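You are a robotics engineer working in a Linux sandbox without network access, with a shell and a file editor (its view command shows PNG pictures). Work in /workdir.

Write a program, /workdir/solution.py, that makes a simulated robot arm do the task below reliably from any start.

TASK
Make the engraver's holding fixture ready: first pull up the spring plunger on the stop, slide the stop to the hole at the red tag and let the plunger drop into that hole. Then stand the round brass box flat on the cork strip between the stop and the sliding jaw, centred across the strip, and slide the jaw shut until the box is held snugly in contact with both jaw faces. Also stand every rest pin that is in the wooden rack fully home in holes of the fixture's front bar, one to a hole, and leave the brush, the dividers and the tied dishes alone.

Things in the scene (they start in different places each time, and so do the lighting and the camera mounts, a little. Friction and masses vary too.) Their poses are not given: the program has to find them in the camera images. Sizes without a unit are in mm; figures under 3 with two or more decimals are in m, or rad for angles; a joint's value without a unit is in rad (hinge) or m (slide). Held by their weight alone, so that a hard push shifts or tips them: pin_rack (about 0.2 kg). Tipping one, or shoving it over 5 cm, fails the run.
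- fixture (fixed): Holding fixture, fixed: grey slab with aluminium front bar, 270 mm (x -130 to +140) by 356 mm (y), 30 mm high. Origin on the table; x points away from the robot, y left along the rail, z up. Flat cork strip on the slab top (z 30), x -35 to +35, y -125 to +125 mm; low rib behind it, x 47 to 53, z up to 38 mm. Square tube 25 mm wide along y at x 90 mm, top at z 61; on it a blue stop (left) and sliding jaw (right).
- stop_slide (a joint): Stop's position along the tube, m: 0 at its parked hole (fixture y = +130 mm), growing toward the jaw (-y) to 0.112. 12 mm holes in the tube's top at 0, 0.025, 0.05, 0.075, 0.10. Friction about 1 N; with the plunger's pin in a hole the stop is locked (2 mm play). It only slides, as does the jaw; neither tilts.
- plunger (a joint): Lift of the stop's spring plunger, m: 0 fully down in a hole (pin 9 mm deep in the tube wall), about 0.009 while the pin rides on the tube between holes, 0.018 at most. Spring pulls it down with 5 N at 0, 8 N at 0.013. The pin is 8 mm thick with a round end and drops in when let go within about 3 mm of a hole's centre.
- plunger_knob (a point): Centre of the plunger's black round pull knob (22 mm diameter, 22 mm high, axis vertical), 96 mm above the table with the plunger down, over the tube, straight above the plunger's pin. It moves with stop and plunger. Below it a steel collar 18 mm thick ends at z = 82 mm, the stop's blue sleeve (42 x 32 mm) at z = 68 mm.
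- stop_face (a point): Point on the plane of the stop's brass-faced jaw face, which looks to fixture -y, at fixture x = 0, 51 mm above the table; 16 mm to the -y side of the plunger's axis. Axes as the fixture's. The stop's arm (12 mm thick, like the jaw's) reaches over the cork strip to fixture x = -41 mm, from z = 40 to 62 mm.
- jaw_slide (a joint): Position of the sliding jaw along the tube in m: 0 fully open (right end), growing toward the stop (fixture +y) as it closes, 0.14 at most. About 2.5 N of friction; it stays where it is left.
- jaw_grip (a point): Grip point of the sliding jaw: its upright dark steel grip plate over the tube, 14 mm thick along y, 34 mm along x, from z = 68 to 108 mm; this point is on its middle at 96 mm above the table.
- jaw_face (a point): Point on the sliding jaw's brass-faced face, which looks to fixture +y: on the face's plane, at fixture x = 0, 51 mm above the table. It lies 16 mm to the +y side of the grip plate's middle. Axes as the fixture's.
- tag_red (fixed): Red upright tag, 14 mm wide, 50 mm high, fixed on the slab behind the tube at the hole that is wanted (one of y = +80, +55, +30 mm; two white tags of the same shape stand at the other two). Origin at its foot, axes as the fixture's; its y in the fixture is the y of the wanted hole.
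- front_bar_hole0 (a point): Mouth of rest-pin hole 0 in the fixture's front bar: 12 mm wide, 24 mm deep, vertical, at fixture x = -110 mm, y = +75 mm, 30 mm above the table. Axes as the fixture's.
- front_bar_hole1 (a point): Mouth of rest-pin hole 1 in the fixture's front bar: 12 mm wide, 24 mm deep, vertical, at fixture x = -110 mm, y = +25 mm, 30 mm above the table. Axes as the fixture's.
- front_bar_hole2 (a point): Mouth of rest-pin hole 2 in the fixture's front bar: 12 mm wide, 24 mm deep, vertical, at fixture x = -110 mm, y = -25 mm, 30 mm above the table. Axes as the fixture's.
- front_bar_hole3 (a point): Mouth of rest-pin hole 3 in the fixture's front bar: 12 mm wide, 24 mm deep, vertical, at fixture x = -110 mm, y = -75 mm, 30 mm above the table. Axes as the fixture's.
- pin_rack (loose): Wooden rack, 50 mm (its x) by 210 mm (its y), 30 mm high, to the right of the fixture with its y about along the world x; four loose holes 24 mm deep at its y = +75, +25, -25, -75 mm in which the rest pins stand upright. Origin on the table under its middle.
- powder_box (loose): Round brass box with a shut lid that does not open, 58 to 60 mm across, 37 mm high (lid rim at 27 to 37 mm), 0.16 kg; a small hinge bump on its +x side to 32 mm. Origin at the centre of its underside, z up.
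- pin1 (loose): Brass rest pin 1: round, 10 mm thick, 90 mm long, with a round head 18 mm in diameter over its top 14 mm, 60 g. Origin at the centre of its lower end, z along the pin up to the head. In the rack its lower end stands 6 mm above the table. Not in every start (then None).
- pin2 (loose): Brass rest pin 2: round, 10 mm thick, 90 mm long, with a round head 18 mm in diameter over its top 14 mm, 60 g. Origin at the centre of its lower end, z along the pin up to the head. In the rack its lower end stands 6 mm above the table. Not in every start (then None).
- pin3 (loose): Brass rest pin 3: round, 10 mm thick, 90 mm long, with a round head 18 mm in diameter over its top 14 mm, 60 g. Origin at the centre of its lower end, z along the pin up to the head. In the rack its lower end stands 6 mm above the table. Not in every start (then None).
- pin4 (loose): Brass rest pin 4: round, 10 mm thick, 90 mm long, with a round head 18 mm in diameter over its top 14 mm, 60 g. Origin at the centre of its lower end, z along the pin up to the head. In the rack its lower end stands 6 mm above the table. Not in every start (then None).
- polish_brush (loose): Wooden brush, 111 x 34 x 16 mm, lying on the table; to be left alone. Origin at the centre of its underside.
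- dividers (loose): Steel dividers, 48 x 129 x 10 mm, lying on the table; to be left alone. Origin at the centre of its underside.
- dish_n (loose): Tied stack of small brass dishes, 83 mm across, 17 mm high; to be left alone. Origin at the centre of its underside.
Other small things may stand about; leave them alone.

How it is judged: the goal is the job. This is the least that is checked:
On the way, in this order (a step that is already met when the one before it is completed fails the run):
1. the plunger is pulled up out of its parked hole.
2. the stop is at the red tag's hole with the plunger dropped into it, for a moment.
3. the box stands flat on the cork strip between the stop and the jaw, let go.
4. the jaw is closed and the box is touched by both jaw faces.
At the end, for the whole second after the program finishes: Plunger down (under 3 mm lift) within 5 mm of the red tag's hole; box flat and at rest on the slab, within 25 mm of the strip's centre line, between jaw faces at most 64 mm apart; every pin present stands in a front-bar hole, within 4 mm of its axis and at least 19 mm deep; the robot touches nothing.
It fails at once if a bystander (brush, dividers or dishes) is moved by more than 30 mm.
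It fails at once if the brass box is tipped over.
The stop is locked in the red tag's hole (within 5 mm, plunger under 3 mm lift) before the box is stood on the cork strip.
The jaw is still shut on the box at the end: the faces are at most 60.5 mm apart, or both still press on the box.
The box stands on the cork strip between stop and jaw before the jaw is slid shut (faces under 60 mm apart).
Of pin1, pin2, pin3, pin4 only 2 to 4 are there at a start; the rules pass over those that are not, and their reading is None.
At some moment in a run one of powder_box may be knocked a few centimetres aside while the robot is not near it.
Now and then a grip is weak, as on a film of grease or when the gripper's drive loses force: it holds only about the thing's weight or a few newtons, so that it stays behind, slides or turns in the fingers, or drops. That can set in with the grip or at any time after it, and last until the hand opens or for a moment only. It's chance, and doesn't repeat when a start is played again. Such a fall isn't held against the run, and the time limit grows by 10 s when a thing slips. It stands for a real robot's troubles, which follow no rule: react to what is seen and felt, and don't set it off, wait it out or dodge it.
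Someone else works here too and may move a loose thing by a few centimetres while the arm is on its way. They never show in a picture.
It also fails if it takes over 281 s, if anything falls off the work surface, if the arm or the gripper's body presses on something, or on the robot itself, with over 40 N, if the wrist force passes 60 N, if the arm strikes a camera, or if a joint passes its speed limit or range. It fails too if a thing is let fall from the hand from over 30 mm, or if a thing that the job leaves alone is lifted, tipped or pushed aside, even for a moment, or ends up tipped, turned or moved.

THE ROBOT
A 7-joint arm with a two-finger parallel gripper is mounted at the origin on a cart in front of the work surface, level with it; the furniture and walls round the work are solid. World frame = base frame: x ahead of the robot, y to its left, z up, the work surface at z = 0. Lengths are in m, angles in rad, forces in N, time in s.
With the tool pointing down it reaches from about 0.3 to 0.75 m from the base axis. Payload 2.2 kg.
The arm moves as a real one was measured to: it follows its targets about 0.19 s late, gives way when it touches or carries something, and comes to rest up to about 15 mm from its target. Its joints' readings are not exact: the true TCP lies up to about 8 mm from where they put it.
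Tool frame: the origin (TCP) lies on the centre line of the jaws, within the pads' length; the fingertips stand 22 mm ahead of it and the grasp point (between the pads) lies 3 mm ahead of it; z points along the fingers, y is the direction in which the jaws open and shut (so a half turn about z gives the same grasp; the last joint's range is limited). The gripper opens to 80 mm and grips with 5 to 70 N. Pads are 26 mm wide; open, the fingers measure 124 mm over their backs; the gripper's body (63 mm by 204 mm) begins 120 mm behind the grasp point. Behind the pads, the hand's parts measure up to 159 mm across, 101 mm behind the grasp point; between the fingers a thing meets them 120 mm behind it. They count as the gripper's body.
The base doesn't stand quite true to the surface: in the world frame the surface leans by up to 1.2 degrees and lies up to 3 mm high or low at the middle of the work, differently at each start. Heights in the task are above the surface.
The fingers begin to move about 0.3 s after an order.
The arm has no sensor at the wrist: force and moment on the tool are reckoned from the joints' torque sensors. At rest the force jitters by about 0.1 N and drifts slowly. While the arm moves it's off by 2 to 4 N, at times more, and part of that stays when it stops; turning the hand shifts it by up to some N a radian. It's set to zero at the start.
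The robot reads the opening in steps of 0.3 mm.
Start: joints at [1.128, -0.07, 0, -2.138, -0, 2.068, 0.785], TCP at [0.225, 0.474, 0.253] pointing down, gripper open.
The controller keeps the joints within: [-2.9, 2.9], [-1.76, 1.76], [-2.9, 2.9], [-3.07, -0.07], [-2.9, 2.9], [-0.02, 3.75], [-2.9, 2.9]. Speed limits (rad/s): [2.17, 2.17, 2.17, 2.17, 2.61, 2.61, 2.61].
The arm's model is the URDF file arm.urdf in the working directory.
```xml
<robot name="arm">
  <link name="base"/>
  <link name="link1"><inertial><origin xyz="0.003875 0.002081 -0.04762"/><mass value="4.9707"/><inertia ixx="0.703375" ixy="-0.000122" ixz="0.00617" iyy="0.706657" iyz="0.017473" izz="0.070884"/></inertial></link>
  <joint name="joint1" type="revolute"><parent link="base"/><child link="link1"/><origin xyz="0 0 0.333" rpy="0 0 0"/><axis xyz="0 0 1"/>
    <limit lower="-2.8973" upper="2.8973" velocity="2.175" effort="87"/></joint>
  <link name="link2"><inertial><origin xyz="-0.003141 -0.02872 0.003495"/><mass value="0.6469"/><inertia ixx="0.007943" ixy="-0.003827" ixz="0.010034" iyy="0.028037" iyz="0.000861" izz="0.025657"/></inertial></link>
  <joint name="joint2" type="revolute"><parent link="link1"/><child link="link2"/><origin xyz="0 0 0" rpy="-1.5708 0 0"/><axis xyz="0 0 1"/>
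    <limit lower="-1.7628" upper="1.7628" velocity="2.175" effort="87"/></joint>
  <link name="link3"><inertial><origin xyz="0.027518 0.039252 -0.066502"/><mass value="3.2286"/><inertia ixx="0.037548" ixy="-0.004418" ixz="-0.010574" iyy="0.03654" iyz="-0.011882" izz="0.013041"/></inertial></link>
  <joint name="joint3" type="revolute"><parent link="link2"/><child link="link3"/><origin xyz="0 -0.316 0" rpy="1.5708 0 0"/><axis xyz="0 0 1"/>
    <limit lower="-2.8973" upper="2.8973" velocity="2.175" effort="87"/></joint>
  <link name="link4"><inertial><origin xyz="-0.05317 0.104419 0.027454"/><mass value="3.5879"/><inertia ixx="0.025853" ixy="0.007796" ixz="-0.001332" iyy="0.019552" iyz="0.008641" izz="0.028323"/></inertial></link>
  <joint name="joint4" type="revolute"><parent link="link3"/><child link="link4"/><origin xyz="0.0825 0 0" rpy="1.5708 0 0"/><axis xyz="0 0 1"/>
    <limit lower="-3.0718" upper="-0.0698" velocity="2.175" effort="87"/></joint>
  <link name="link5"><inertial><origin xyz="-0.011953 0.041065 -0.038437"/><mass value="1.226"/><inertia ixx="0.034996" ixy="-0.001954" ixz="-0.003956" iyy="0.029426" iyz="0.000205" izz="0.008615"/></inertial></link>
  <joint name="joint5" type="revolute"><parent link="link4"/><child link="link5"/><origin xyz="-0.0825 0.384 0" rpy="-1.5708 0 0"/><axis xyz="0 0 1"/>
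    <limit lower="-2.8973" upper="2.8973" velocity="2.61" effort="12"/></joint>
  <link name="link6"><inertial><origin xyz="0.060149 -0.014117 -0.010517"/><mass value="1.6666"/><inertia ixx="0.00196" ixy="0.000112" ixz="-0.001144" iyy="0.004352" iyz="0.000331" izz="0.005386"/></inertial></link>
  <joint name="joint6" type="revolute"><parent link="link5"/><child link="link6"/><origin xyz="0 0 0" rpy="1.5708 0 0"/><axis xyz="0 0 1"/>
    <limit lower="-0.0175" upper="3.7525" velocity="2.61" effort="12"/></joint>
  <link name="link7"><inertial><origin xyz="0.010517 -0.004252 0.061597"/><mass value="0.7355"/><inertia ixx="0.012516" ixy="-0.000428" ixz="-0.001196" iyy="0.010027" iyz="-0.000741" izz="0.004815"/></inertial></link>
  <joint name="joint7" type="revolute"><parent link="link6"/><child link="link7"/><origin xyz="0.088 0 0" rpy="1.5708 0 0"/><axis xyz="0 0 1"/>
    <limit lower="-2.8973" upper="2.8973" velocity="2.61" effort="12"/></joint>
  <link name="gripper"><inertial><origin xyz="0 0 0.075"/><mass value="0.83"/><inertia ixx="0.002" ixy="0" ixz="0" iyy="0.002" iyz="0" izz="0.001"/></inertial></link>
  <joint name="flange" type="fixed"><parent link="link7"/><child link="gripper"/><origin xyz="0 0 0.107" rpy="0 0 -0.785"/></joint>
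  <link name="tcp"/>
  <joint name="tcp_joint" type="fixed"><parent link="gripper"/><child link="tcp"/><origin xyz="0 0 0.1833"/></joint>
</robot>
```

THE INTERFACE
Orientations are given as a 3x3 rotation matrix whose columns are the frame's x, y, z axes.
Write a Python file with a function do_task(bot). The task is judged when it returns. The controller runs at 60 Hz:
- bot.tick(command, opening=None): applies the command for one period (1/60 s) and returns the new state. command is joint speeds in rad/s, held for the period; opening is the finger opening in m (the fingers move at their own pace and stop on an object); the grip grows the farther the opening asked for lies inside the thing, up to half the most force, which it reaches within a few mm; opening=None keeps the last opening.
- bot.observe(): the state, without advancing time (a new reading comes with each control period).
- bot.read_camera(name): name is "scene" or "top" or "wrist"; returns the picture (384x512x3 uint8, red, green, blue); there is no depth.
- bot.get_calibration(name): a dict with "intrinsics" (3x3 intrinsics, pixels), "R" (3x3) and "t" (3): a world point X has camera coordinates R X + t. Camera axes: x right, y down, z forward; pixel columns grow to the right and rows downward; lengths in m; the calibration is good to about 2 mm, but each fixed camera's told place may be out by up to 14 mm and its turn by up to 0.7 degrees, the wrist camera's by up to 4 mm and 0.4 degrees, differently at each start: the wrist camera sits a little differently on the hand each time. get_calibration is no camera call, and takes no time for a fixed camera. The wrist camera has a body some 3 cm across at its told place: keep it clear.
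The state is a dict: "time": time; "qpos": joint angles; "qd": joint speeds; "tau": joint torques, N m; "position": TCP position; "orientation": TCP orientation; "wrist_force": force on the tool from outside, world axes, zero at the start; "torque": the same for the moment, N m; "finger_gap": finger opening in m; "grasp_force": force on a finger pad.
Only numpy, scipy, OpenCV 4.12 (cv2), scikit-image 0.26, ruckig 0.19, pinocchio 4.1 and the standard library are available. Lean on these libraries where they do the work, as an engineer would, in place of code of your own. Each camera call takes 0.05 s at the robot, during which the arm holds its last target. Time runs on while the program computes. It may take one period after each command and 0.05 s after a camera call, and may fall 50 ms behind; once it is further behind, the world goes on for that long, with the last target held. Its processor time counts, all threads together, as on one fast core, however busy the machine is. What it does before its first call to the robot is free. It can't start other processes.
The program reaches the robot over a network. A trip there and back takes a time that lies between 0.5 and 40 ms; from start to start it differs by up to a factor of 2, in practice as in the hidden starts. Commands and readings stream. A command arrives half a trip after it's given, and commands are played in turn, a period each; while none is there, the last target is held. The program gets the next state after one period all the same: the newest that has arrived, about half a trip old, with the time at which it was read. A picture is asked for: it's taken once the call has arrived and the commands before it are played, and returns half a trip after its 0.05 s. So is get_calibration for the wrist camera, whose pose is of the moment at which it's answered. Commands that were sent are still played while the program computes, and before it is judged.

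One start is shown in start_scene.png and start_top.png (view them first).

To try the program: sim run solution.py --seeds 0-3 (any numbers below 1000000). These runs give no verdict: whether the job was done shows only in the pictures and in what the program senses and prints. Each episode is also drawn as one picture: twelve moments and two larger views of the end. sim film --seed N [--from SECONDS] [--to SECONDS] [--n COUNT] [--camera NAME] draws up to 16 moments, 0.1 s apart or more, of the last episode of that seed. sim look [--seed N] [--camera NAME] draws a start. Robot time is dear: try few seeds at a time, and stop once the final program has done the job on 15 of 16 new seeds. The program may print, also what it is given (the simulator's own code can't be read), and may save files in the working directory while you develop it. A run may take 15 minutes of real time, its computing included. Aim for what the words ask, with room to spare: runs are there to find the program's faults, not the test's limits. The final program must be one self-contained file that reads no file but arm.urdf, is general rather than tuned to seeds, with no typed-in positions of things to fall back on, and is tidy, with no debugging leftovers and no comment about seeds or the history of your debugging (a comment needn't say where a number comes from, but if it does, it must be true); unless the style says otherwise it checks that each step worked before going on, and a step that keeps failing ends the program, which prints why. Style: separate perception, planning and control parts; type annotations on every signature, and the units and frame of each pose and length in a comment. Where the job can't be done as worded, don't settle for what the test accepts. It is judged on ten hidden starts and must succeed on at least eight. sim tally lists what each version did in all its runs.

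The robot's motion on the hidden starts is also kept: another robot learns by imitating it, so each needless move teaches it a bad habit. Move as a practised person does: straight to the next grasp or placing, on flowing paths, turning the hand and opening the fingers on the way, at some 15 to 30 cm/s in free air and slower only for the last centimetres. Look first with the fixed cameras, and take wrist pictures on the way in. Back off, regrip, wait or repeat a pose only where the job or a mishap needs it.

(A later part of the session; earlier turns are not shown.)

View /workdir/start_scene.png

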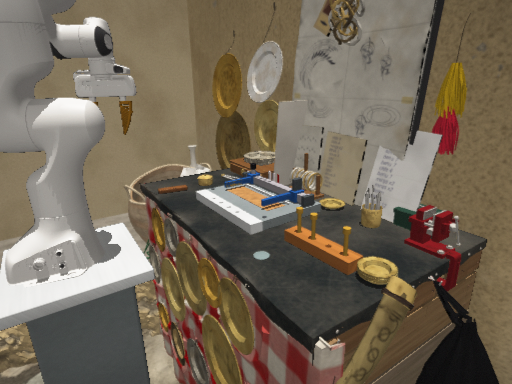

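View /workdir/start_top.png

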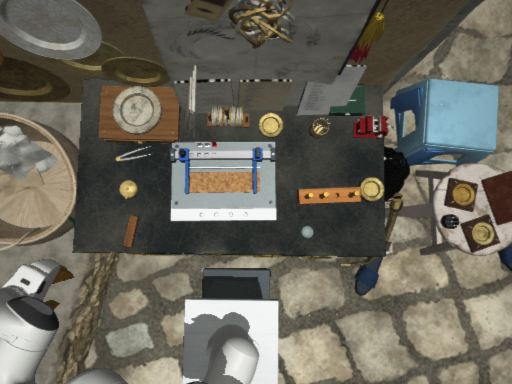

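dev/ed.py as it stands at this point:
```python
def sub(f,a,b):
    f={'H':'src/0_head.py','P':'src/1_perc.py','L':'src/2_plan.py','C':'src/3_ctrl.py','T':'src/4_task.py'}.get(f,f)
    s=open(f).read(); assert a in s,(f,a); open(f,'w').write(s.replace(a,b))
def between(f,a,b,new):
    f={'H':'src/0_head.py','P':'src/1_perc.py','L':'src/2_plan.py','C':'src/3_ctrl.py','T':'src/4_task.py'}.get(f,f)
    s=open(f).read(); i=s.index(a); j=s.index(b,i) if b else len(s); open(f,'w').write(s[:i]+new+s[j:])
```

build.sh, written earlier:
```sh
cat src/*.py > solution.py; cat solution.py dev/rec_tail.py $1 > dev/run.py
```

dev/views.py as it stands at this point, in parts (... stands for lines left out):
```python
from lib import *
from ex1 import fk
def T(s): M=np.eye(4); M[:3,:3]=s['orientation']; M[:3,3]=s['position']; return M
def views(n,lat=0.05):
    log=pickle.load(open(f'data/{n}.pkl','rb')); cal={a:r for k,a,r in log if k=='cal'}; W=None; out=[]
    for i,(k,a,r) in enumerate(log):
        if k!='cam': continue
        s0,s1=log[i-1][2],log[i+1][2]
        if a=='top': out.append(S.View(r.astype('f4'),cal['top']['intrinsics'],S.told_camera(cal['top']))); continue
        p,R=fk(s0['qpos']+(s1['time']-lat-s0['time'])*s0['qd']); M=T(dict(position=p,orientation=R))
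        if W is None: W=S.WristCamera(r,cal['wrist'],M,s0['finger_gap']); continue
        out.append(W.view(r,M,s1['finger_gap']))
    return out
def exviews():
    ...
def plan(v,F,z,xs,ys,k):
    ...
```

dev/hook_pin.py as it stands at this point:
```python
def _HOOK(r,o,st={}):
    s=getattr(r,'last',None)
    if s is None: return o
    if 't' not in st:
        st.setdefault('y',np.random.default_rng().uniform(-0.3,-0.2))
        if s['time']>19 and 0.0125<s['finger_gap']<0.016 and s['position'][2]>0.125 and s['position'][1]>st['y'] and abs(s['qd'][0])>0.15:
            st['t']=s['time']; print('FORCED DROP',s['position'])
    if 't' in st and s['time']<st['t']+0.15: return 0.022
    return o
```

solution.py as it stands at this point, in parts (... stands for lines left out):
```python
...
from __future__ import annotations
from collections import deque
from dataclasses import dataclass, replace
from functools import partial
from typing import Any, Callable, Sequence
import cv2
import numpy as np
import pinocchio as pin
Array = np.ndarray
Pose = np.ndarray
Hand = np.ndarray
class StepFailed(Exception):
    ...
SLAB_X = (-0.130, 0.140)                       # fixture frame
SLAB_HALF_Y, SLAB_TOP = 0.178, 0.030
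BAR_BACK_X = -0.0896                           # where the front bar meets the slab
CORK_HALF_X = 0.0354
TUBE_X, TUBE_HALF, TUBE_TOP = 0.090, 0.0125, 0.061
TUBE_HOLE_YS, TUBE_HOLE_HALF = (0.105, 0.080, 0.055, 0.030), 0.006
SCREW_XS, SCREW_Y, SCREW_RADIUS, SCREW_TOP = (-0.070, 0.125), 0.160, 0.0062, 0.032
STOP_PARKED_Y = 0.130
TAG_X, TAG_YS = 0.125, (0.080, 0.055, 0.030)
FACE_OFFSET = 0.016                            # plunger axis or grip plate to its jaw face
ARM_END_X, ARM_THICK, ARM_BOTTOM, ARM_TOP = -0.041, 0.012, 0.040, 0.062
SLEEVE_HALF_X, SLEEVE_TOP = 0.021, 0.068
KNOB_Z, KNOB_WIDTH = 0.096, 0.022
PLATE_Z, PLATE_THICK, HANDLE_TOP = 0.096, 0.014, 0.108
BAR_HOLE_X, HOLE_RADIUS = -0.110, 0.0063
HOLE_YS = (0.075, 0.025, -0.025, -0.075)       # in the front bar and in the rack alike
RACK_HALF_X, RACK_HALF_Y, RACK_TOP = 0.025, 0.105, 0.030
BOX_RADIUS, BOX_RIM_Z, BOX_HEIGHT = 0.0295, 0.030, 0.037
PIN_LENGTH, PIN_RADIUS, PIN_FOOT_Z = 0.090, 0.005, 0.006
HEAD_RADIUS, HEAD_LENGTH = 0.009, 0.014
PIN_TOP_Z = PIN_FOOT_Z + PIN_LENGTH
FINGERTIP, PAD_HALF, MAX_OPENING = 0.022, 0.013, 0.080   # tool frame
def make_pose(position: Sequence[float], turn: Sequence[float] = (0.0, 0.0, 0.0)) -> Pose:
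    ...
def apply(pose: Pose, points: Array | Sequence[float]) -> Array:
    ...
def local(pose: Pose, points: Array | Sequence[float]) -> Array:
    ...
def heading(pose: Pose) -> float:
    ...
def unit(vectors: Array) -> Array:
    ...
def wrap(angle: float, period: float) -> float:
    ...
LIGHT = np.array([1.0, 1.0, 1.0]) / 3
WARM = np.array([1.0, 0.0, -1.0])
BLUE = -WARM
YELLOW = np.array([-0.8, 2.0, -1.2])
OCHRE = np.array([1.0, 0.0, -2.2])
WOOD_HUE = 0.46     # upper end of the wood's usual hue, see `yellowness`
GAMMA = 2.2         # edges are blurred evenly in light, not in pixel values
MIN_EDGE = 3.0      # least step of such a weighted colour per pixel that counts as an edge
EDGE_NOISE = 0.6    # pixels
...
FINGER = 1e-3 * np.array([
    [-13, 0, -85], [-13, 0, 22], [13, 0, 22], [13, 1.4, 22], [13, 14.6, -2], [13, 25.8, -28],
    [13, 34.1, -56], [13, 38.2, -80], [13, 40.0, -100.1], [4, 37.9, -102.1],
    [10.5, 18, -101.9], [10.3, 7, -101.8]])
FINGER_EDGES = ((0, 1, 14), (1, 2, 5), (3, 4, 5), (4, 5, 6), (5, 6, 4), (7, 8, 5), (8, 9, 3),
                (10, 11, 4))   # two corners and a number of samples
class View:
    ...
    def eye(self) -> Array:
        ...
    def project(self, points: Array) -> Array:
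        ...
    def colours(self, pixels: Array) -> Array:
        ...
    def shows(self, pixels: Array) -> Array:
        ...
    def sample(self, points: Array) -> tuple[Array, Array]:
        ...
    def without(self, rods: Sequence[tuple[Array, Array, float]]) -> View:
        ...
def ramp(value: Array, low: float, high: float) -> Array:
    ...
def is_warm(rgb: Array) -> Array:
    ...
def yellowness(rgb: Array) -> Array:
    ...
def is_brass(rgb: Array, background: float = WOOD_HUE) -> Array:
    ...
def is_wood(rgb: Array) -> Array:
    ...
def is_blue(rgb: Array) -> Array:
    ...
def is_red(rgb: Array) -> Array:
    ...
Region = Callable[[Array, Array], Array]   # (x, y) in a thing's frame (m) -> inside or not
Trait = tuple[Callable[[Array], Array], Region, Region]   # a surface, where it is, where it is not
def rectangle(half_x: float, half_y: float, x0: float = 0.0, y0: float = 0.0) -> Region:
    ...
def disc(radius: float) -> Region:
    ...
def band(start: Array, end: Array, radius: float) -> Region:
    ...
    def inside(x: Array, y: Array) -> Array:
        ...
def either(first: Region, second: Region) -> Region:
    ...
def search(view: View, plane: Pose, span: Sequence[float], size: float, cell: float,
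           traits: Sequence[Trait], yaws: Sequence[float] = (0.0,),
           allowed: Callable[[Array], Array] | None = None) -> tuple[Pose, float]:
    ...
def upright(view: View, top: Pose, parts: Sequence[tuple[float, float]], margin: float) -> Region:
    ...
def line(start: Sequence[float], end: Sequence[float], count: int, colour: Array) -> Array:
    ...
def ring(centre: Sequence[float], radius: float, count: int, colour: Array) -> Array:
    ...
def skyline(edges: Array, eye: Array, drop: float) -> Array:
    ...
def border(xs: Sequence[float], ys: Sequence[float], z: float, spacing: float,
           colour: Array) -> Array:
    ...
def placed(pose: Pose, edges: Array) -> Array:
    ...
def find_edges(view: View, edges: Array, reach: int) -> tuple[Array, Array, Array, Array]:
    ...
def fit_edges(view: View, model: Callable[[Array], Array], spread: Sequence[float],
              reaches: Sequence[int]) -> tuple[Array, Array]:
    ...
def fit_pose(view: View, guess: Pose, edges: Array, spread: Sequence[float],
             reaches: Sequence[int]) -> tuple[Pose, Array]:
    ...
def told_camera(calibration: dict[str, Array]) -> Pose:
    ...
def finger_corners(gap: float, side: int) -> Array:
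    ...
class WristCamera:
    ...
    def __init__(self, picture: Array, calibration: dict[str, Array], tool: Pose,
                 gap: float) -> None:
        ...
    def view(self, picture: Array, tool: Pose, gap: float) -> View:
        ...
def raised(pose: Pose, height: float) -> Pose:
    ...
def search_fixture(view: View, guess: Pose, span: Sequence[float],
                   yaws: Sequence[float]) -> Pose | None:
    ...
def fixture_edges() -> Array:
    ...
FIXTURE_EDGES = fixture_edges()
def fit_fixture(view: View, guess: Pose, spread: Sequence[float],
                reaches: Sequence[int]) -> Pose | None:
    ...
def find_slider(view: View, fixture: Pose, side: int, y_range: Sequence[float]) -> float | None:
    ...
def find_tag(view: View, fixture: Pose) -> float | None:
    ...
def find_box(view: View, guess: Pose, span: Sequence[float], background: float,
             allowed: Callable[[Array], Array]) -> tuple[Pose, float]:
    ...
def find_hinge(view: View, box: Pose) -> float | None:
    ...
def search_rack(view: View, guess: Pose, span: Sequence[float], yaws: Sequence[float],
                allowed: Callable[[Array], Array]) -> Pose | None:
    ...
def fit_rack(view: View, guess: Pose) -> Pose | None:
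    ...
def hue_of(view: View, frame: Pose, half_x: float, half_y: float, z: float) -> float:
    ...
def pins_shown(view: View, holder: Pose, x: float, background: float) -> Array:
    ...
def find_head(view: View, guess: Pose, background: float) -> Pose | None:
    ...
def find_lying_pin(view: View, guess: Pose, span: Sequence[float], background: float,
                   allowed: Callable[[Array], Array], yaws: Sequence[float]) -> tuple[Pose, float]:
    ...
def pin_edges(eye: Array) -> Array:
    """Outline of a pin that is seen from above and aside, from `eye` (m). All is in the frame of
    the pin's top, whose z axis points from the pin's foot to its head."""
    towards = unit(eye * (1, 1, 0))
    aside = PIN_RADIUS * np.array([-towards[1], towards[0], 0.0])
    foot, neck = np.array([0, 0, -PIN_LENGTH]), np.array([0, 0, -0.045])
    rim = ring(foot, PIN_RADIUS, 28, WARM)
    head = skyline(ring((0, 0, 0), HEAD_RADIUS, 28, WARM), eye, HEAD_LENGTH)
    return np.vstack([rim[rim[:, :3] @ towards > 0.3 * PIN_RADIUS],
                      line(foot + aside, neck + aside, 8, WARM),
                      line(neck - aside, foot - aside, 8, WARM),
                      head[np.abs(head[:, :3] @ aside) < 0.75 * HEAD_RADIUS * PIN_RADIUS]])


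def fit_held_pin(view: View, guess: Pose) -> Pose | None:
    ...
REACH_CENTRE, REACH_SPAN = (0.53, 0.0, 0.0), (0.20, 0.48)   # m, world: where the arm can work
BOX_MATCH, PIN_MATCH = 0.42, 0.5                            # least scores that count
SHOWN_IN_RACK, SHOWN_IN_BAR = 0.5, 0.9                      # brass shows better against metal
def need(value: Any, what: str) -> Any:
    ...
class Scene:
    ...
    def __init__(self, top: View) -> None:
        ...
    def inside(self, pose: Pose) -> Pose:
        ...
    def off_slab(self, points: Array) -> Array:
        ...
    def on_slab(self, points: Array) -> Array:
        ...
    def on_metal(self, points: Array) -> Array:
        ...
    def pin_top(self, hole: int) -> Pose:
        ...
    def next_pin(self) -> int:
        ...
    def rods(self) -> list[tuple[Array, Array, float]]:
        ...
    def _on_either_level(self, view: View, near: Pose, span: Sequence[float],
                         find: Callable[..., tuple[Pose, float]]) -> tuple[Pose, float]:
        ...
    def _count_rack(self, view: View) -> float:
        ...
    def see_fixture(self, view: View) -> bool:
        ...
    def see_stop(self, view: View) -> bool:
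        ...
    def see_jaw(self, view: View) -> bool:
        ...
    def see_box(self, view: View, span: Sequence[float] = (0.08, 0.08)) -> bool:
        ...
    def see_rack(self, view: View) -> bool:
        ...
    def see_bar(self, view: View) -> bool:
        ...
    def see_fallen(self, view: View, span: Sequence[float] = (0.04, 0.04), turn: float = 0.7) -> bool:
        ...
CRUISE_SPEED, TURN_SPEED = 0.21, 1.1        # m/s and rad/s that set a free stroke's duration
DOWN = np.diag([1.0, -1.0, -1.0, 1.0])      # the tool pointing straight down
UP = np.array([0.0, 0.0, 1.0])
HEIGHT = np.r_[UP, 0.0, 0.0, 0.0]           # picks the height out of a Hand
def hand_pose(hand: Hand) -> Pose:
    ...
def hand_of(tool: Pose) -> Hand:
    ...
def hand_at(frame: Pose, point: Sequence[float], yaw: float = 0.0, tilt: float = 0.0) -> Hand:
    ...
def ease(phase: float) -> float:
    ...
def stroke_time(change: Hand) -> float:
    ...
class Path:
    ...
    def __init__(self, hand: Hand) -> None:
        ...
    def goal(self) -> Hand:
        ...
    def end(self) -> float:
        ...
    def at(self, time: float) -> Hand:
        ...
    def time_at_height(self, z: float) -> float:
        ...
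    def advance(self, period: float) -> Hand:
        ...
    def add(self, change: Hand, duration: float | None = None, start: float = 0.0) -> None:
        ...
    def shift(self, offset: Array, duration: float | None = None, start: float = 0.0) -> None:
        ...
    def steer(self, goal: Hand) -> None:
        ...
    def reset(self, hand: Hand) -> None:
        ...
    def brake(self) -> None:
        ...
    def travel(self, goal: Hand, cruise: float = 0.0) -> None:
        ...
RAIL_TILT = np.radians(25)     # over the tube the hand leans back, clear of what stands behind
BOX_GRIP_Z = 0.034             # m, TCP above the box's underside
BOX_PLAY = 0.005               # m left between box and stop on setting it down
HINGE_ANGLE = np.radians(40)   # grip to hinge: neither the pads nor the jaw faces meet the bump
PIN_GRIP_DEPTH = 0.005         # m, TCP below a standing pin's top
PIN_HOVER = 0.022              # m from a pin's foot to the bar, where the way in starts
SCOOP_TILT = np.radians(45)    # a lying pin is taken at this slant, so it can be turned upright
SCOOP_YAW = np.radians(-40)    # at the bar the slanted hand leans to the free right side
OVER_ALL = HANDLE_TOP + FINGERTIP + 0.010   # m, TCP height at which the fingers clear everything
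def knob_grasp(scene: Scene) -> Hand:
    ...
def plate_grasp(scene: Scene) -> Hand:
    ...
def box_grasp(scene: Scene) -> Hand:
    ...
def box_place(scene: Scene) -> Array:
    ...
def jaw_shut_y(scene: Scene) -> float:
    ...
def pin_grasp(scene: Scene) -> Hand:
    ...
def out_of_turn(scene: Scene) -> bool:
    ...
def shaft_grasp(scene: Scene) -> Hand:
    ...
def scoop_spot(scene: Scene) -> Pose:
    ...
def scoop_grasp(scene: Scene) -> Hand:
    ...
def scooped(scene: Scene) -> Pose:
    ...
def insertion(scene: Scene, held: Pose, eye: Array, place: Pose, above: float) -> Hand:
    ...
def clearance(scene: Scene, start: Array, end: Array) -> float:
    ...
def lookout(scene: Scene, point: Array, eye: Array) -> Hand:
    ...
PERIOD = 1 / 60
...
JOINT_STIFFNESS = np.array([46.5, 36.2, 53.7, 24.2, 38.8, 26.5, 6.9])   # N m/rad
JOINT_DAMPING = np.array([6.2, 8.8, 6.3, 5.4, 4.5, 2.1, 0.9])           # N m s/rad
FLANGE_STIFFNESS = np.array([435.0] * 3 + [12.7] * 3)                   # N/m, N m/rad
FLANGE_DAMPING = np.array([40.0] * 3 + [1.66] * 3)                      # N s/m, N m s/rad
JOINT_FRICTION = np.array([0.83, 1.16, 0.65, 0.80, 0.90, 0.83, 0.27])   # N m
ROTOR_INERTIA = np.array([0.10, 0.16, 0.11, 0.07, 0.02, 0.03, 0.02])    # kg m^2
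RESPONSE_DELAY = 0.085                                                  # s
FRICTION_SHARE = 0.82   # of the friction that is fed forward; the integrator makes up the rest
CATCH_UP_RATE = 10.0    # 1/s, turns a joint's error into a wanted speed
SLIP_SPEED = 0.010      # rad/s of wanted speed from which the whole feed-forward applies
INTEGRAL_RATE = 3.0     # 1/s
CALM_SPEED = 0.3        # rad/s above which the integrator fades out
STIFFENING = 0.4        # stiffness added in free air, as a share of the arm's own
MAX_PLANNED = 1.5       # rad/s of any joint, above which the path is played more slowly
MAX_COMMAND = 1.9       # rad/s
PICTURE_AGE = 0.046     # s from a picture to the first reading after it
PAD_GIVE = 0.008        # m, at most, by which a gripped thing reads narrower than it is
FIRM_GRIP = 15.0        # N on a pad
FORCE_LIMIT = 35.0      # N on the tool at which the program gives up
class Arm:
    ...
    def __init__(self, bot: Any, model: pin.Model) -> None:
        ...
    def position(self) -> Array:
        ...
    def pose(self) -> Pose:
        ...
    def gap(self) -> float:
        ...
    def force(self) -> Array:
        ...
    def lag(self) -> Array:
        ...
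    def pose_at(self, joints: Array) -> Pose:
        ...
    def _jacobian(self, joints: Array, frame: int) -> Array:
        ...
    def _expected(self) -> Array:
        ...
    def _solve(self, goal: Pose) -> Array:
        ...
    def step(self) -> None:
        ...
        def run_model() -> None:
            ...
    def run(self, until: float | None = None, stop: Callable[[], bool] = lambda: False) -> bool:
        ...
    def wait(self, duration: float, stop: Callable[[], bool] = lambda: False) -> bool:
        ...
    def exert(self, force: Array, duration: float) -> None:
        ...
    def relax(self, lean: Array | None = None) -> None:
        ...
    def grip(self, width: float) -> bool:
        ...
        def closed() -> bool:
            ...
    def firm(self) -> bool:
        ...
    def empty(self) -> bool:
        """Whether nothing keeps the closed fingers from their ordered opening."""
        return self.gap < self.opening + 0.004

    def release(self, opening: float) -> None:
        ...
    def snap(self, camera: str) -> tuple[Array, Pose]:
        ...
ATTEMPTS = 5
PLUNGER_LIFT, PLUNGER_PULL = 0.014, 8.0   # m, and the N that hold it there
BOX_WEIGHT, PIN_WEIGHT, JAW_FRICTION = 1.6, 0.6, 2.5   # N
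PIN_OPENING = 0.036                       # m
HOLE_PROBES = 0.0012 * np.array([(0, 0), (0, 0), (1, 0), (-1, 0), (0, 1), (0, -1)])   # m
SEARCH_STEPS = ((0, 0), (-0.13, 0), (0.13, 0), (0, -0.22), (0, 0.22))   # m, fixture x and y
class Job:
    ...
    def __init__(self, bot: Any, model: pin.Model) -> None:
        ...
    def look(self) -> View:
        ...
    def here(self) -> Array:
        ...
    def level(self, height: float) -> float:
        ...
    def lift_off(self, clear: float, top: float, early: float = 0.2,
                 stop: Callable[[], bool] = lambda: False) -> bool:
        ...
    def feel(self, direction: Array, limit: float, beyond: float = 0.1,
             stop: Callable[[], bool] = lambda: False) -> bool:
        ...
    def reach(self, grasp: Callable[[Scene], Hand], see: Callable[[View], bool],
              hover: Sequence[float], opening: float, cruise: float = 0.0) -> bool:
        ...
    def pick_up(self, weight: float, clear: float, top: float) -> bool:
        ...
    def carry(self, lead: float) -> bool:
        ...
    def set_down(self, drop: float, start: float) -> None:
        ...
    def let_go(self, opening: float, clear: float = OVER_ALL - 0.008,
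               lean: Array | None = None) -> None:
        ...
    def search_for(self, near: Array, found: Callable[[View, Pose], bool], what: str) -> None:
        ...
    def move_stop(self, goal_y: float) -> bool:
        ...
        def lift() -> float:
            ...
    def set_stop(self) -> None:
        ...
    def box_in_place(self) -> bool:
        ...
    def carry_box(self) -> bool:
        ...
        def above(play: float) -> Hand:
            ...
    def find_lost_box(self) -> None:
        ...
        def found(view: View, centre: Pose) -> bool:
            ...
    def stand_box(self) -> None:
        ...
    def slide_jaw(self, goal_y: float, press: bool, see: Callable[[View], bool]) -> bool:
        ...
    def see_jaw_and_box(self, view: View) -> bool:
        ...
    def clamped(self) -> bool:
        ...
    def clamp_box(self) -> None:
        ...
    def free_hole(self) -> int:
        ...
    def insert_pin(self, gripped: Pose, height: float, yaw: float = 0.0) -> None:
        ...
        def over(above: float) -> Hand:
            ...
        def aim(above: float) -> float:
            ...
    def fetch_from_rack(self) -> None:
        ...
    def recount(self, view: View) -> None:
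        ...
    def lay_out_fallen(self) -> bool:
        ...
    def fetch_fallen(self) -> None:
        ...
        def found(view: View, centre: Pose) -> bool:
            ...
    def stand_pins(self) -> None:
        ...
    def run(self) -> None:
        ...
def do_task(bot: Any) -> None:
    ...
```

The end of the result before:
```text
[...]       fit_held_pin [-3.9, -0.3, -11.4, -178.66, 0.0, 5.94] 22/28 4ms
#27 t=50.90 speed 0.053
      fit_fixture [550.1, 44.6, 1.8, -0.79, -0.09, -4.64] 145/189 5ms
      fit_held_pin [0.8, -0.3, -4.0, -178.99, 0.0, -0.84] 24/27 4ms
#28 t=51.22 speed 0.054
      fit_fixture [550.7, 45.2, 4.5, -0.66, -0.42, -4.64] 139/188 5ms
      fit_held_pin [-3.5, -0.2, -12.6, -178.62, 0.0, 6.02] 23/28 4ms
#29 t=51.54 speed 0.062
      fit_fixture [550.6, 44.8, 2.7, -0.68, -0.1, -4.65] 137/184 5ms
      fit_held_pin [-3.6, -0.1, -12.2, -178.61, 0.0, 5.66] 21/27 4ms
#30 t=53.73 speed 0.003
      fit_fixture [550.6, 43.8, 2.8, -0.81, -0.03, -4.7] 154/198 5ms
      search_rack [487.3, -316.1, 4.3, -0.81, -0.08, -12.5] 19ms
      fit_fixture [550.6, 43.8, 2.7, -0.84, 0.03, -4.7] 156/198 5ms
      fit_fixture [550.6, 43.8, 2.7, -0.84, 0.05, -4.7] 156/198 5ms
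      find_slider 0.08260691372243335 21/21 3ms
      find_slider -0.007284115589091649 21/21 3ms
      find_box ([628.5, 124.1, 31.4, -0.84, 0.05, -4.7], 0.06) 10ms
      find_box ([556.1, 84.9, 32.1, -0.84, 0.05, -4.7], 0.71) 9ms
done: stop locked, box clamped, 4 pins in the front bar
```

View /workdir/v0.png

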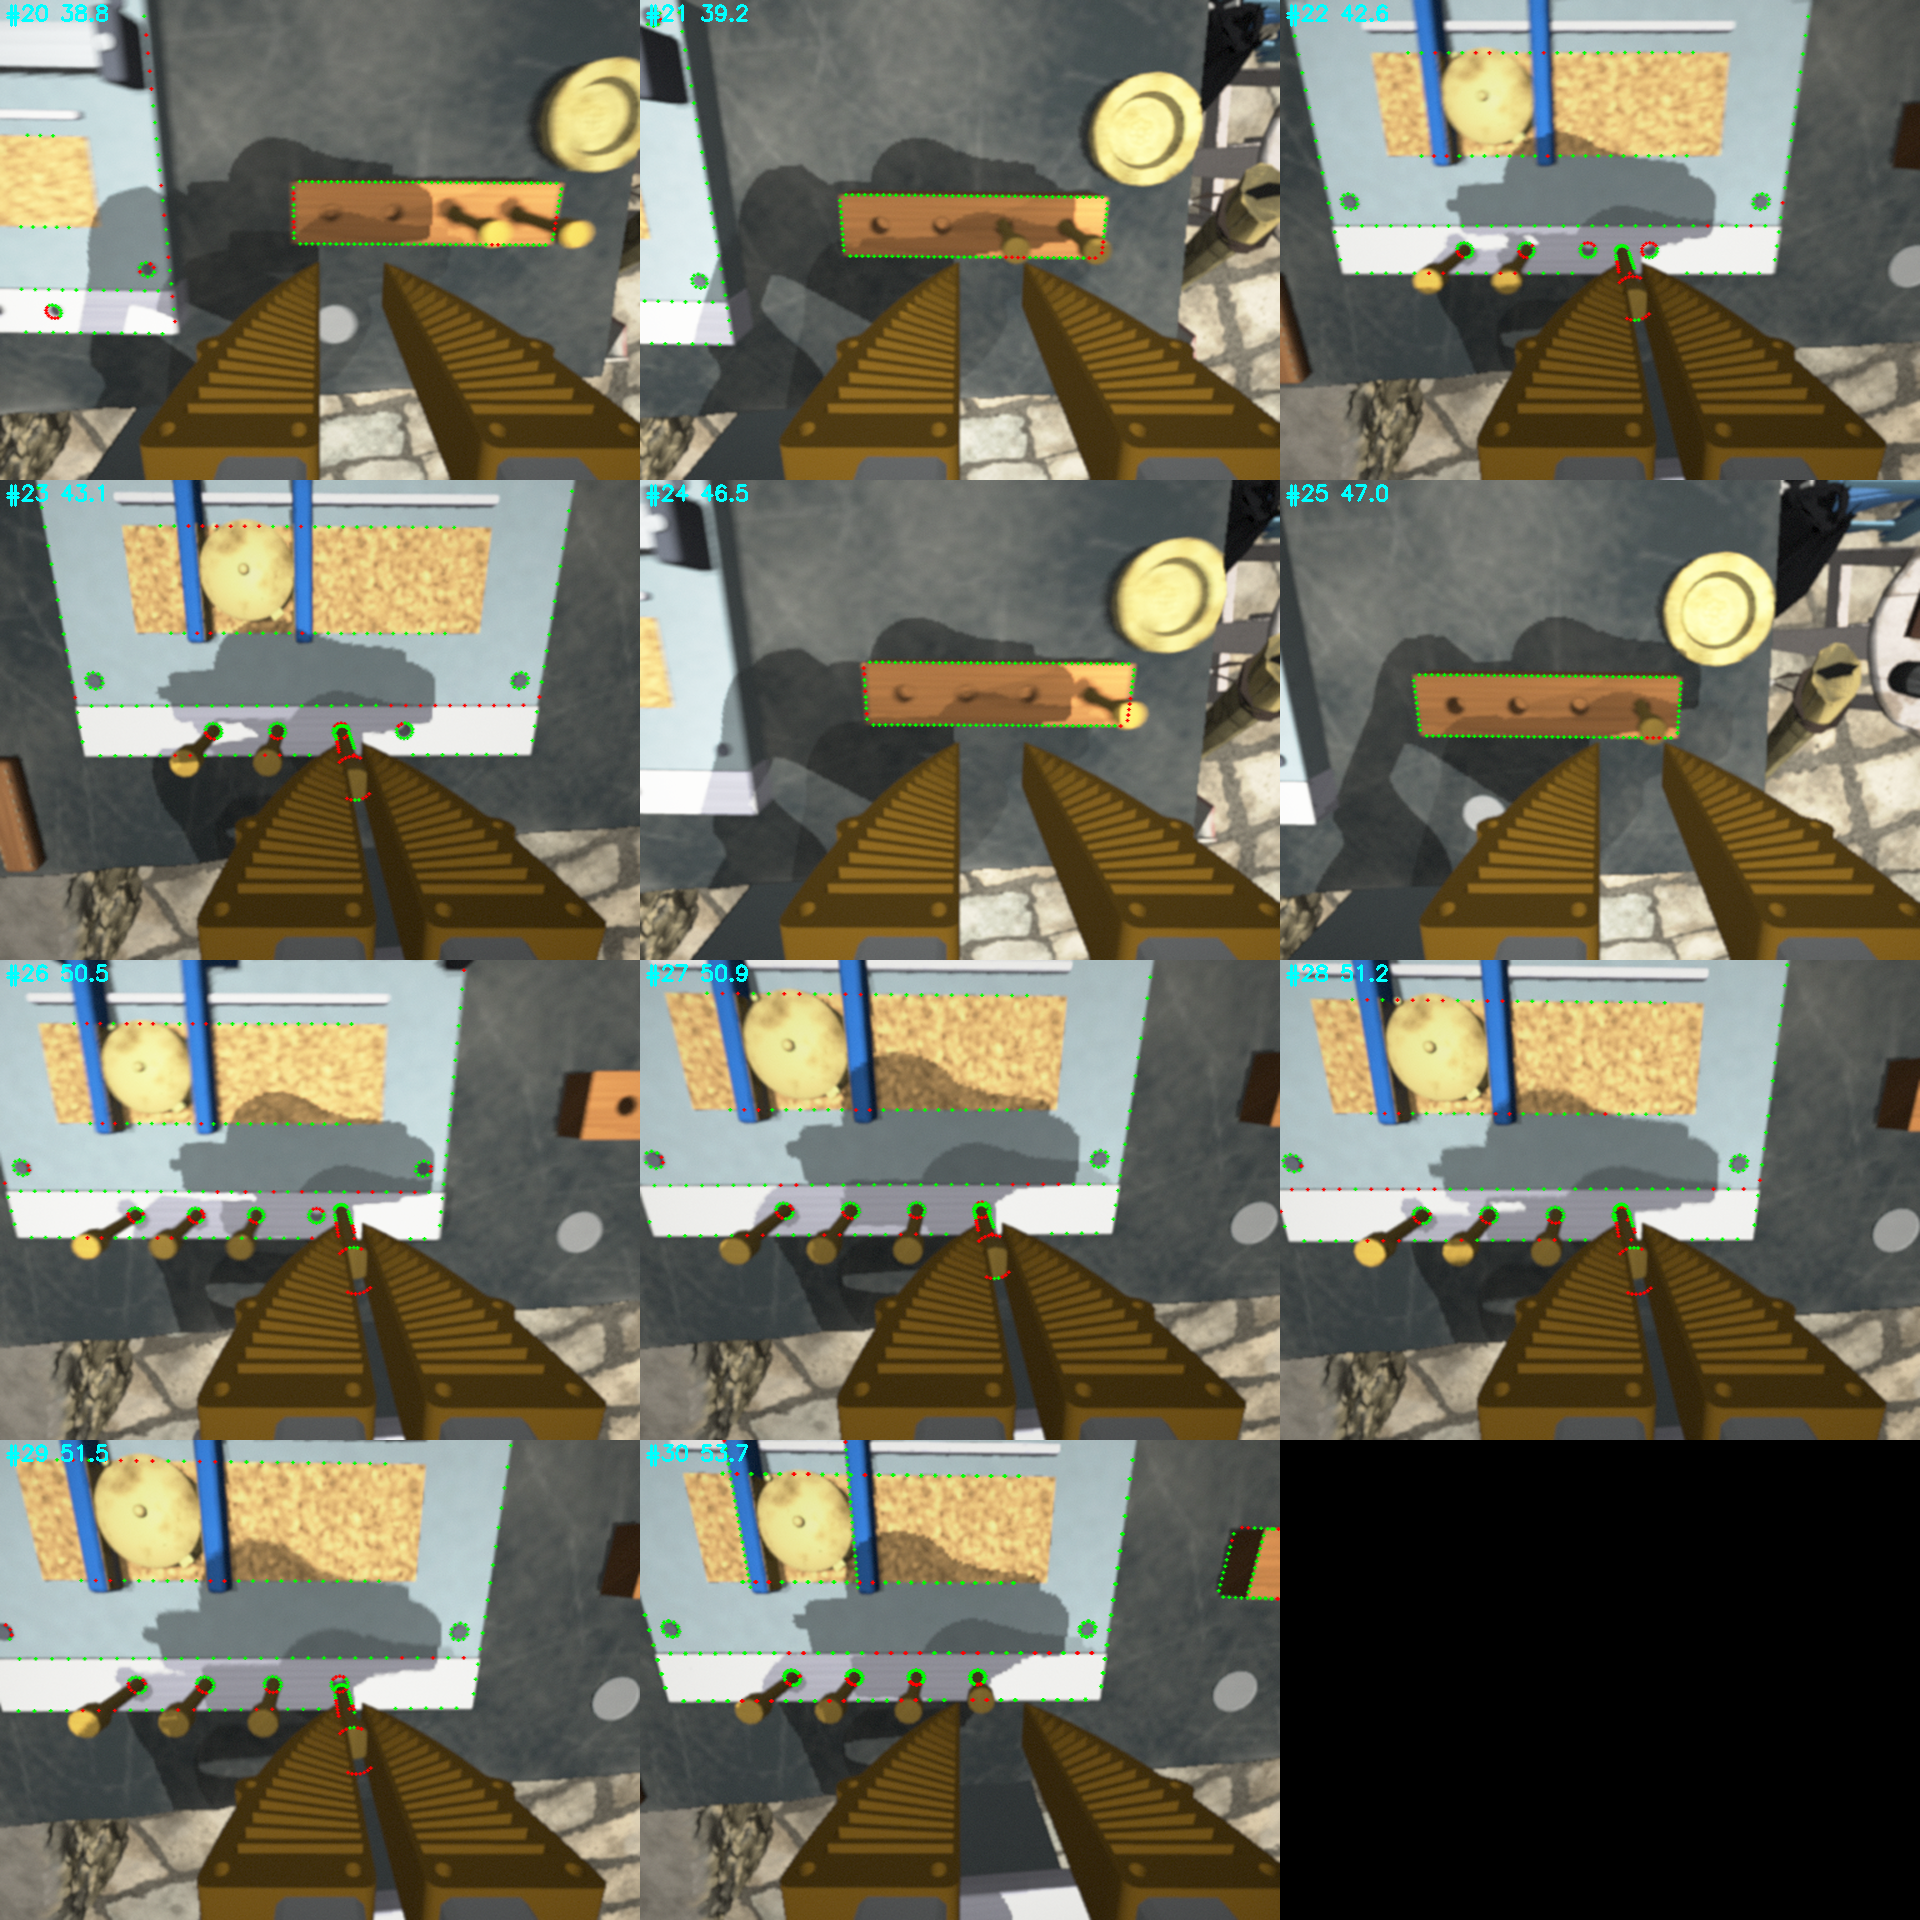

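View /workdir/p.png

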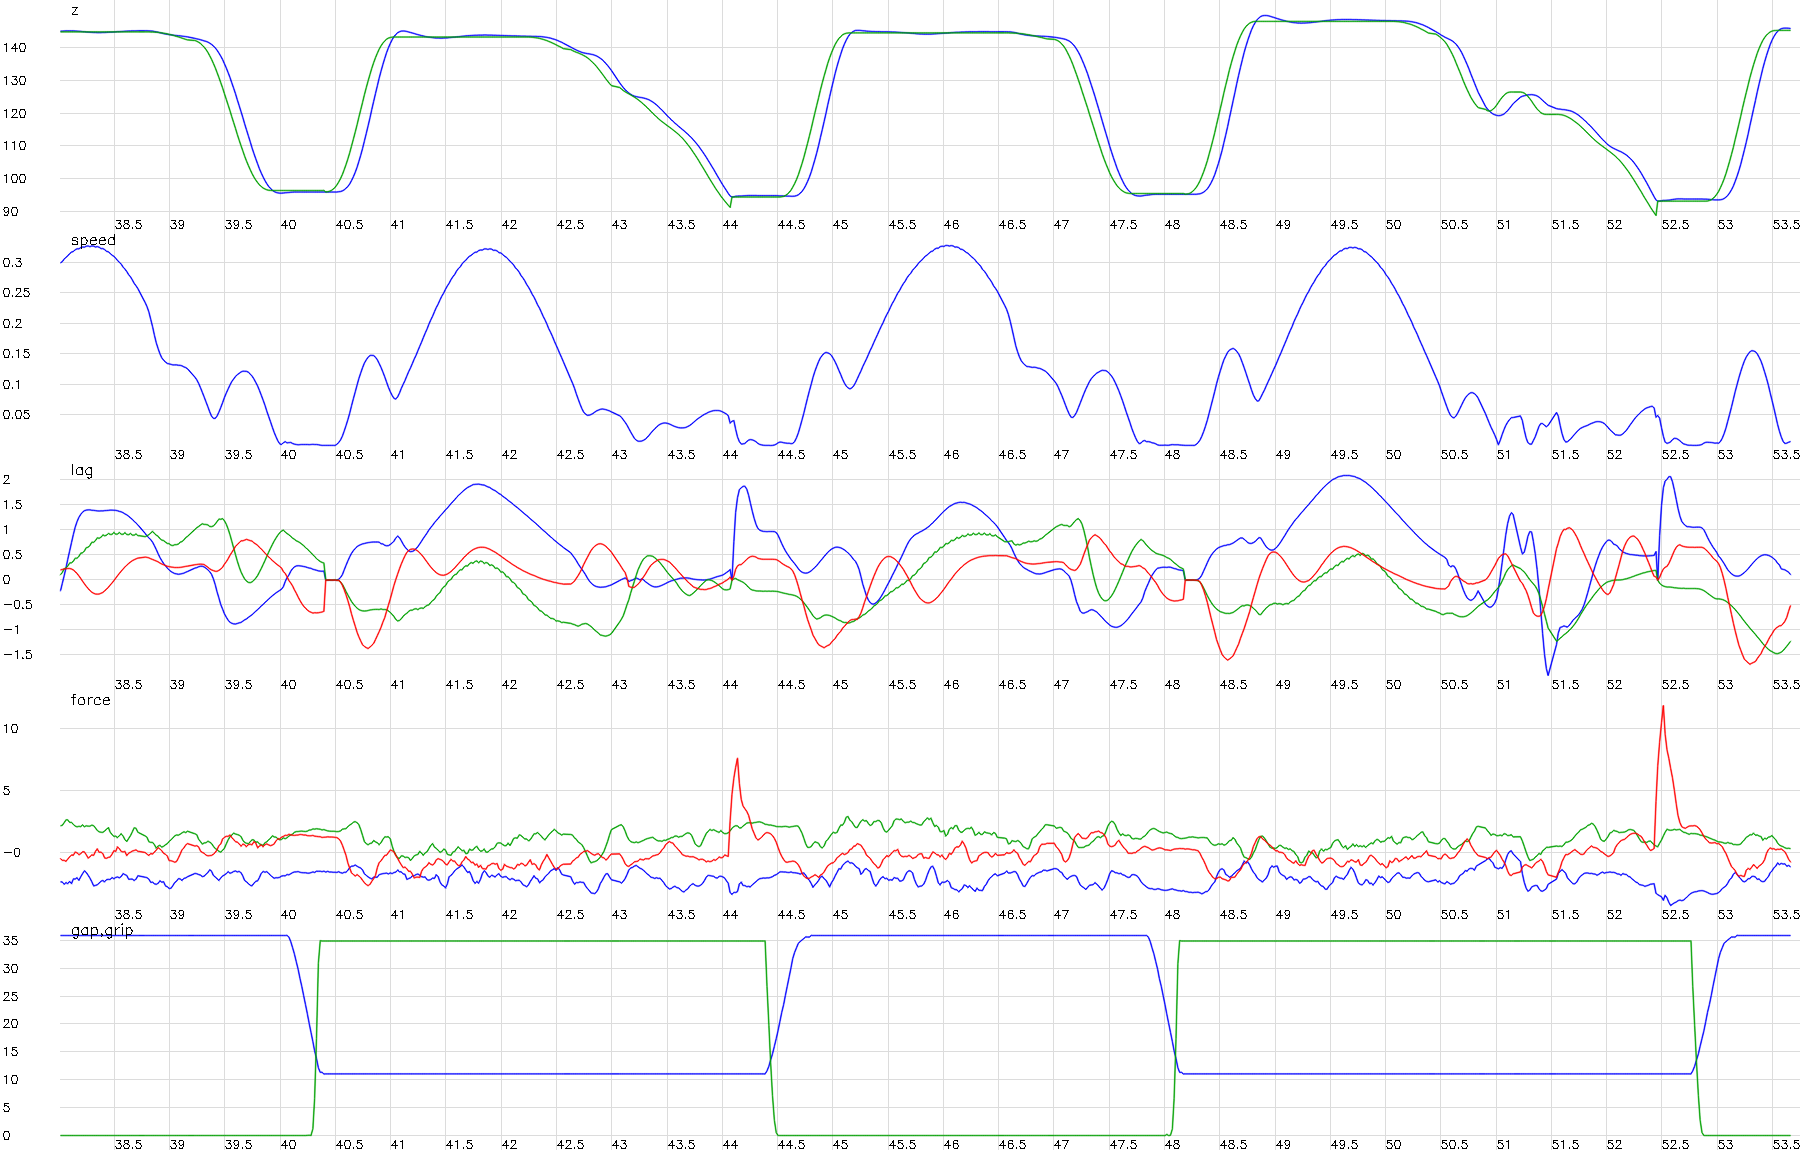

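```bash
cd /workdir && PYTHONPATH=dev:$PYTHONPATH python - <<'E'
from ed import *
sub('P','head = skyline(ring((0, 0, 0), HEAD_RADIUS, 28, WARM), eye, HEAD_LENGTH)','head = ring((0, 0, 0), HEAD_RADIUS, 28, WARM)')
E
sh dev/build.sh; cat dev/replay.py | head -60; for l in r22764506 r22763095 r23364569 r23364631; do echo $l; python dev/replay.py $l 0 1 | grep "fit_held"; done
python - <<'E'
import pickle,numpy as np
for n in 'r22194935 r22764506 r22763095 r23134546 r23364569 r23364631'.split():
    log=pickle.load(open(f'data/{n}.pkl','rb'))
    st=[r for k,a,r in log if isinstance(r,dict) and 'finger_gap' in r]
    g=np.array([s['finger_gap'] for s in st]); f=np.array([s['grasp_force'] for s in st])
    on=f>30; i=np.flatnonzero(on[1:]&~on[:-1])+15
    print(n,np.round(g[i]*1e3,1),'open',g[0],g.min())
E
```

```text
import sys; sys.path.insert(0,'dev')
from lib import *
from plot import plot
import pinocchio as pin, traceback
class End(Exception): pass
class Bot:
    def __init__(s,log): s.log=log; s.i=0; s.t=0; s.dev=0
    def nxt(s,k):
        while s.i<len(s.log) and s.log[s.i][0]!=k:
            if k=='tick' and s.log[s.i][0] in('obs','cam'): return s.last
            s.i+=1
        if s.i>=len(s.log): raise End
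        s.i+=1; r=s.log[s.i-1][2]
        if k in('tick','obs'): s.last=r; s.t=r['time']
        return r
    def observe(s): return s.nxt('obs')
    def tick(s,c,o=None):
        s.dev+=1
        if s.dev>20000: raise End
        L.append(np.r_[s.t,A.position,A.path.at(A.path.now)[:3],A.lag,A.force,A.gap,A.state['grasp_force']]); return s.nxt('tick')
    def read_camera(s,n): return s.nxt('cam')
    def get_calibration(s,n): return s.nxt('cal')
log=pickle.load(open(f'data/{sys.argv[1]}.pkl','rb')); b=Bot(log); L=[]; V=[]
_i=S.Arm.__init__
def init(s,*a):
    global A; A=s; _i(s,*a)
S.Arm.__init__=init
for nm in('look',):
    def w(f):
        def g(s): v=f(s); V.append((b.t,v)); print('#%d t=%.2f'%(len(V)-1,b.t),'speed %.3f'%np.linalg.norm(A._jacobian(A.state['qpos'],A.tcp)[:3]@A.state['qd'])); return v
        return g
    setattr(S.Job,nm,w(getattr(S.Job,nm)))
for nm in [n for n in dir(S) if n.startswith(('fit_','find_','search_','pins_','hue_')) and n not in('fit_edges','fit_pose','find_edges')]:
    def w(f,nm):
        def g(*a,**k):
            n=len(CALLS); t=time.time(); r=f(*a,**k); t=time.time()-t
            print('     ',nm,pp(r) if getattr(r,'shape',0)==(4,4) else (pp(r[0]),round(r[1],2)) if isinstance(r,tuple) else r,*(['%d/%d'%(CALLS[-1][2].sum(),CALLS[-1][0].shows(CALLS[-1][0].project(CALLS[-1][1][:,:3])).sum())] if len(CALLS)>n else []),'%dms'%(t*1e3)); return r
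        return g
    setattr(S,nm,w(getattr(S,nm),nm))
np.set_printoptions(precision=4)
try: S.do_task(b)
except End: print('log ended')
except Exception: traceback.print_exc()
t0,t1=(float(sys.argv[2]),float(sys.argv[3])) if len(sys.argv)>3 else (0,1e3)
ims=[]
for i,(t,v) in enumerate(V):
    if t0<=t<=t1: z=draw(v,CALLS,1.25); cv2.putText(z,'#%d %.1f'%(i,t),(5,20),0,.7,(255,255,0),2); ims.append(z)
for k in range(0,len(ims),12): sheet(ims[k:k+12],'v%d.png'%(k//12),3)
L=np.array(L); L=L[(L[:,0]>=t0)&(L[:,0]<=t1)]; L=L[np.r_[True,np.diff(L[:,0])>0]]; t=L[:,0]
plot([('z',t,L[:,[3,6]]*1e3),('speed',t,np.linalg.norm(np.gradient(L[:,1:4],t,axis=0),axis=1)),('lag',t,np.clip(L[:,7:10]*1e3,-6,6)),('force',t,L[:,10:13]),('gap,grip',t,L[:,13:15]*[1e3,1])],'p.png')
r22764506
      fit_held_pin [0.6, -0.1, -2.9, -178.94, 0.0, 0.8] 27/27 4ms
      fit_held_pin [0.4, -0.1, -2.6, -179.0, 0.0, 1.02] 27/27 4ms
      fit_held_pin [-0.2, -0.2, -4.3, -178.82, 0.0, -0.83] 26/27 4ms
      fit_held_pin [-0.3, -0.1, -4.0, -178.83, 0.0, -0.87] 25/27 4ms
      fit_held_pin [-0.3, -0.1, -4.1, -179.35, 0.0, -1.37] 25/26 4ms
      fit_held_pin [-0.2, -0.0, -4.2, -179.35, 0.0, -1.47] 24/26 4ms
      fit_held_pin [-0.9, -0.2, -3.1, -179.39, -0.0, -0.88] 25/26 4ms
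      fit_held_pin [-0.6, -0.2, -3.9, -179.37, 0.0, -0.96] 25/26 4ms
r22763095
      fit_held_pin [-16.9, -0.5, 8.6, -164.79, 0.65, 69.67] 27/37 4ms
      fit_held_pin [-13.6, -0.1, 11.3, -166.87, 0.63, 64.61] 37/37 4ms
      fit_held_pin [-13.5, -0.1, 11.2, -166.94, 0.64, 64.4] 37/37 4ms
      fit_held_pin [-13.5, -0.1, 11.3, -166.87, 0.69, 64.36] 37/37 4ms
      fit_held_pin [-13.5, -0.1, 11.2, -166.78, 0.72, 64.43] 37/37 4ms
      fit_held_pin [-13.5, -0.1, 11.2, -166.84, 0.65, 64.63] 37/37 4ms
      fit_held_pin [-13.6, -0.1, 11.3, -166.84, 0.62, 64.77] 37/37 4ms
      fit_held_pin [-13.5, -0.1, 11.2, -166.87, 0.65, 64.52] 37/37 4ms
      fit_held_pin [-13.5, -0.0, 11.2, -166.85, 0.68, 64.47] 37/37 4ms
      fit_held_pin [-1.3, 0.0, -1.7, -179.27, 0.0, -0.07] 29/29 10ms
      fit_held_pin [-1.3, 0.0, -1.7, -179.29, 0.0, -0.09] 29/29 4ms
      fit_held_pin [-1.2, 0.1, -1.5, -179.62, 0.0, 0.0] 30/30 4ms
      fit_held_pin [-1.0, 0.1, -1.5, -179.65, 0.0, -0.28] 29/30 5ms
r23364569
r23364631
      fit_held_pin [-0.7, -0.1, -5.6, -179.57, 0.0, -0.45] 23/25 4ms
      fit_held_pin [-0.7, -0.1, -5.6, -179.64, -0.0, -0.43] 23/25 4ms
      fit_held_pin [-0.4, -0.5, -3.6, -178.79, -0.0, -0.9] 25/26 4ms
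      fit_held_pin [-0.8, -0.4, -3.9, -178.79, 0.0, -0.37] 24/26 4ms
      fit_held_pin [-0.6, -0.2, -4.5, -179.38, 0.0, -0.34] 23/26 4ms
      fit_held_pin [-0.4, -0.1, -4.6, -179.36, 0.0, -0.48] 23/26 4ms
      fit_held_pin [-0.3, -0.3, -2.4, -179.1, 0.0, -0.31] 23/27 4ms
      fit_held_pin [-0.2, -0.2, -3.7, -178.99, 0.0, 0.04] 24/26 4ms
      fit_held_pin [-0.3, -0.3, -3.6, -179.09, 0.0, 0.18] 24/26 4ms
      fit_held_pin [0.3, -0.3, -3.4, -179.06, 0.0, -0.78] 22/26 4ms
r22194935 [18.8 53.5 11.9 14.1 14.1 14.1] open 0.080607 0.011911
r22764506 [18.8 53.2 11.9 15.5 11.1 11.1 11.1 11.1 11.9 11.9] open 0.080607 0.01108
r22763095 [18.8 53.2 11.9 14.1  6.6 14.1 14.1 14.1] open 0.080607 0.0019390000000000002
r23134546 [18.8 53.5 53.5 12.2 11.9 11.9 11.9 11.9 11.9 11.9 11.9 11.9] open 0.080607 0.011911
r23364569 [18.8 53.2 11.9 14.1 14.1 14.1 11.1] open 0.080607 0.0019390000000000002
r23364631 [18.8 52.9 51.  11.9 11.1 11.1 11.1 11.1] open 0.080607 0.01108
```

```bash
cd /workdir && PYTHONPATH=dev:$PYTHONPATH python - <<'E'
from ed import *
sub('C','self.gap < self.opening + 0.004','self.gap < self.opening + 0.002')
E
cat > dev/hook_pin.py <<'E'
def _HOOK(r,o,st={}):
    s=getattr(r,'last',None)
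    if s is None: return o
    if 't' not in st:
        if s['time']>19 and 0.0105<s['finger_gap']<0.016 and s['position'][2]>0.125:
            st.setdefault('g',s['time']); st.setdefault('d',np.random.default_rng().uniform(0.1,0.6))
            if s['time']>st['g']+st['d']: st['t']=s['time']; print('FORCED DROP',s['position'])
    if 't' in st and s['time']<st['t']+0.15: return 0.022
    return o
E
sh dev/build.sh dev/hook_pin.py; sim run dev/run.py --seeds 33-34
```

```text
seed 33: ran (50.64 s, 0.6 s of it while the program computed)
  peaks (forces smoothed over 0.04 s; joint_speed as a share of its limit): {'wrist_N': 12.53, 'joint_speed': 0.71}; upsets: ['powder_box was moved 18 mm at 7.8 s', 'powder_box knocked at 19.5 s']
  printed:
    LOG r23764125
    [22.4] FORCED DROP [ 0.5057 -0.2246  0.1435]
    [23.1] the thing has slipped out of the hand
    [40.1] the pin has not gone into its hole yet
    [41.9] the pin has not gone into its hole yet
    [43.6] the pin has not gone into its hole yet
    [45.2] the pin has not gone into its hole yet
    [46.9] the pin has not gone into its hole yet
    [48.6] the pin has not gone into its hole yet
    [49.2] gave up: a pin does not go into the front bar
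seed 34: ran (57.29 s, 0.86 s of it while the program computed)
  peaks (forces smoothed over 0.04 s; joint_speed as a share of its limit): {'wrist_N': 13.06, 'joint_speed': 0.71}
  printed:
    LOG r23764138
    [21.9] FORCED DROP [ 0.4923 -0.2362  0.141 ]
    [22.6] the thing has slipped out of the hand
    [28.2] the grip gave way on lifting
    [46.7] the pin has not gone into its hole yet
    [48.4] the pin has not gone into its hole yet
    [50.1] the pin has not gone into its hole yet
    [51.9] the pin has not gone into its hole yet
    [53.6] the pin has not gone into its hole yet
    [55.3] the pin has not gone into its hole yet
    [55.9] gave up: a pin does not go into the front bar
seed 33 drawn, picture: /workdir/pics/film_14_33.png
seed 34 drawn, picture: /workdir/pics/film_14_34.png
2 run
```

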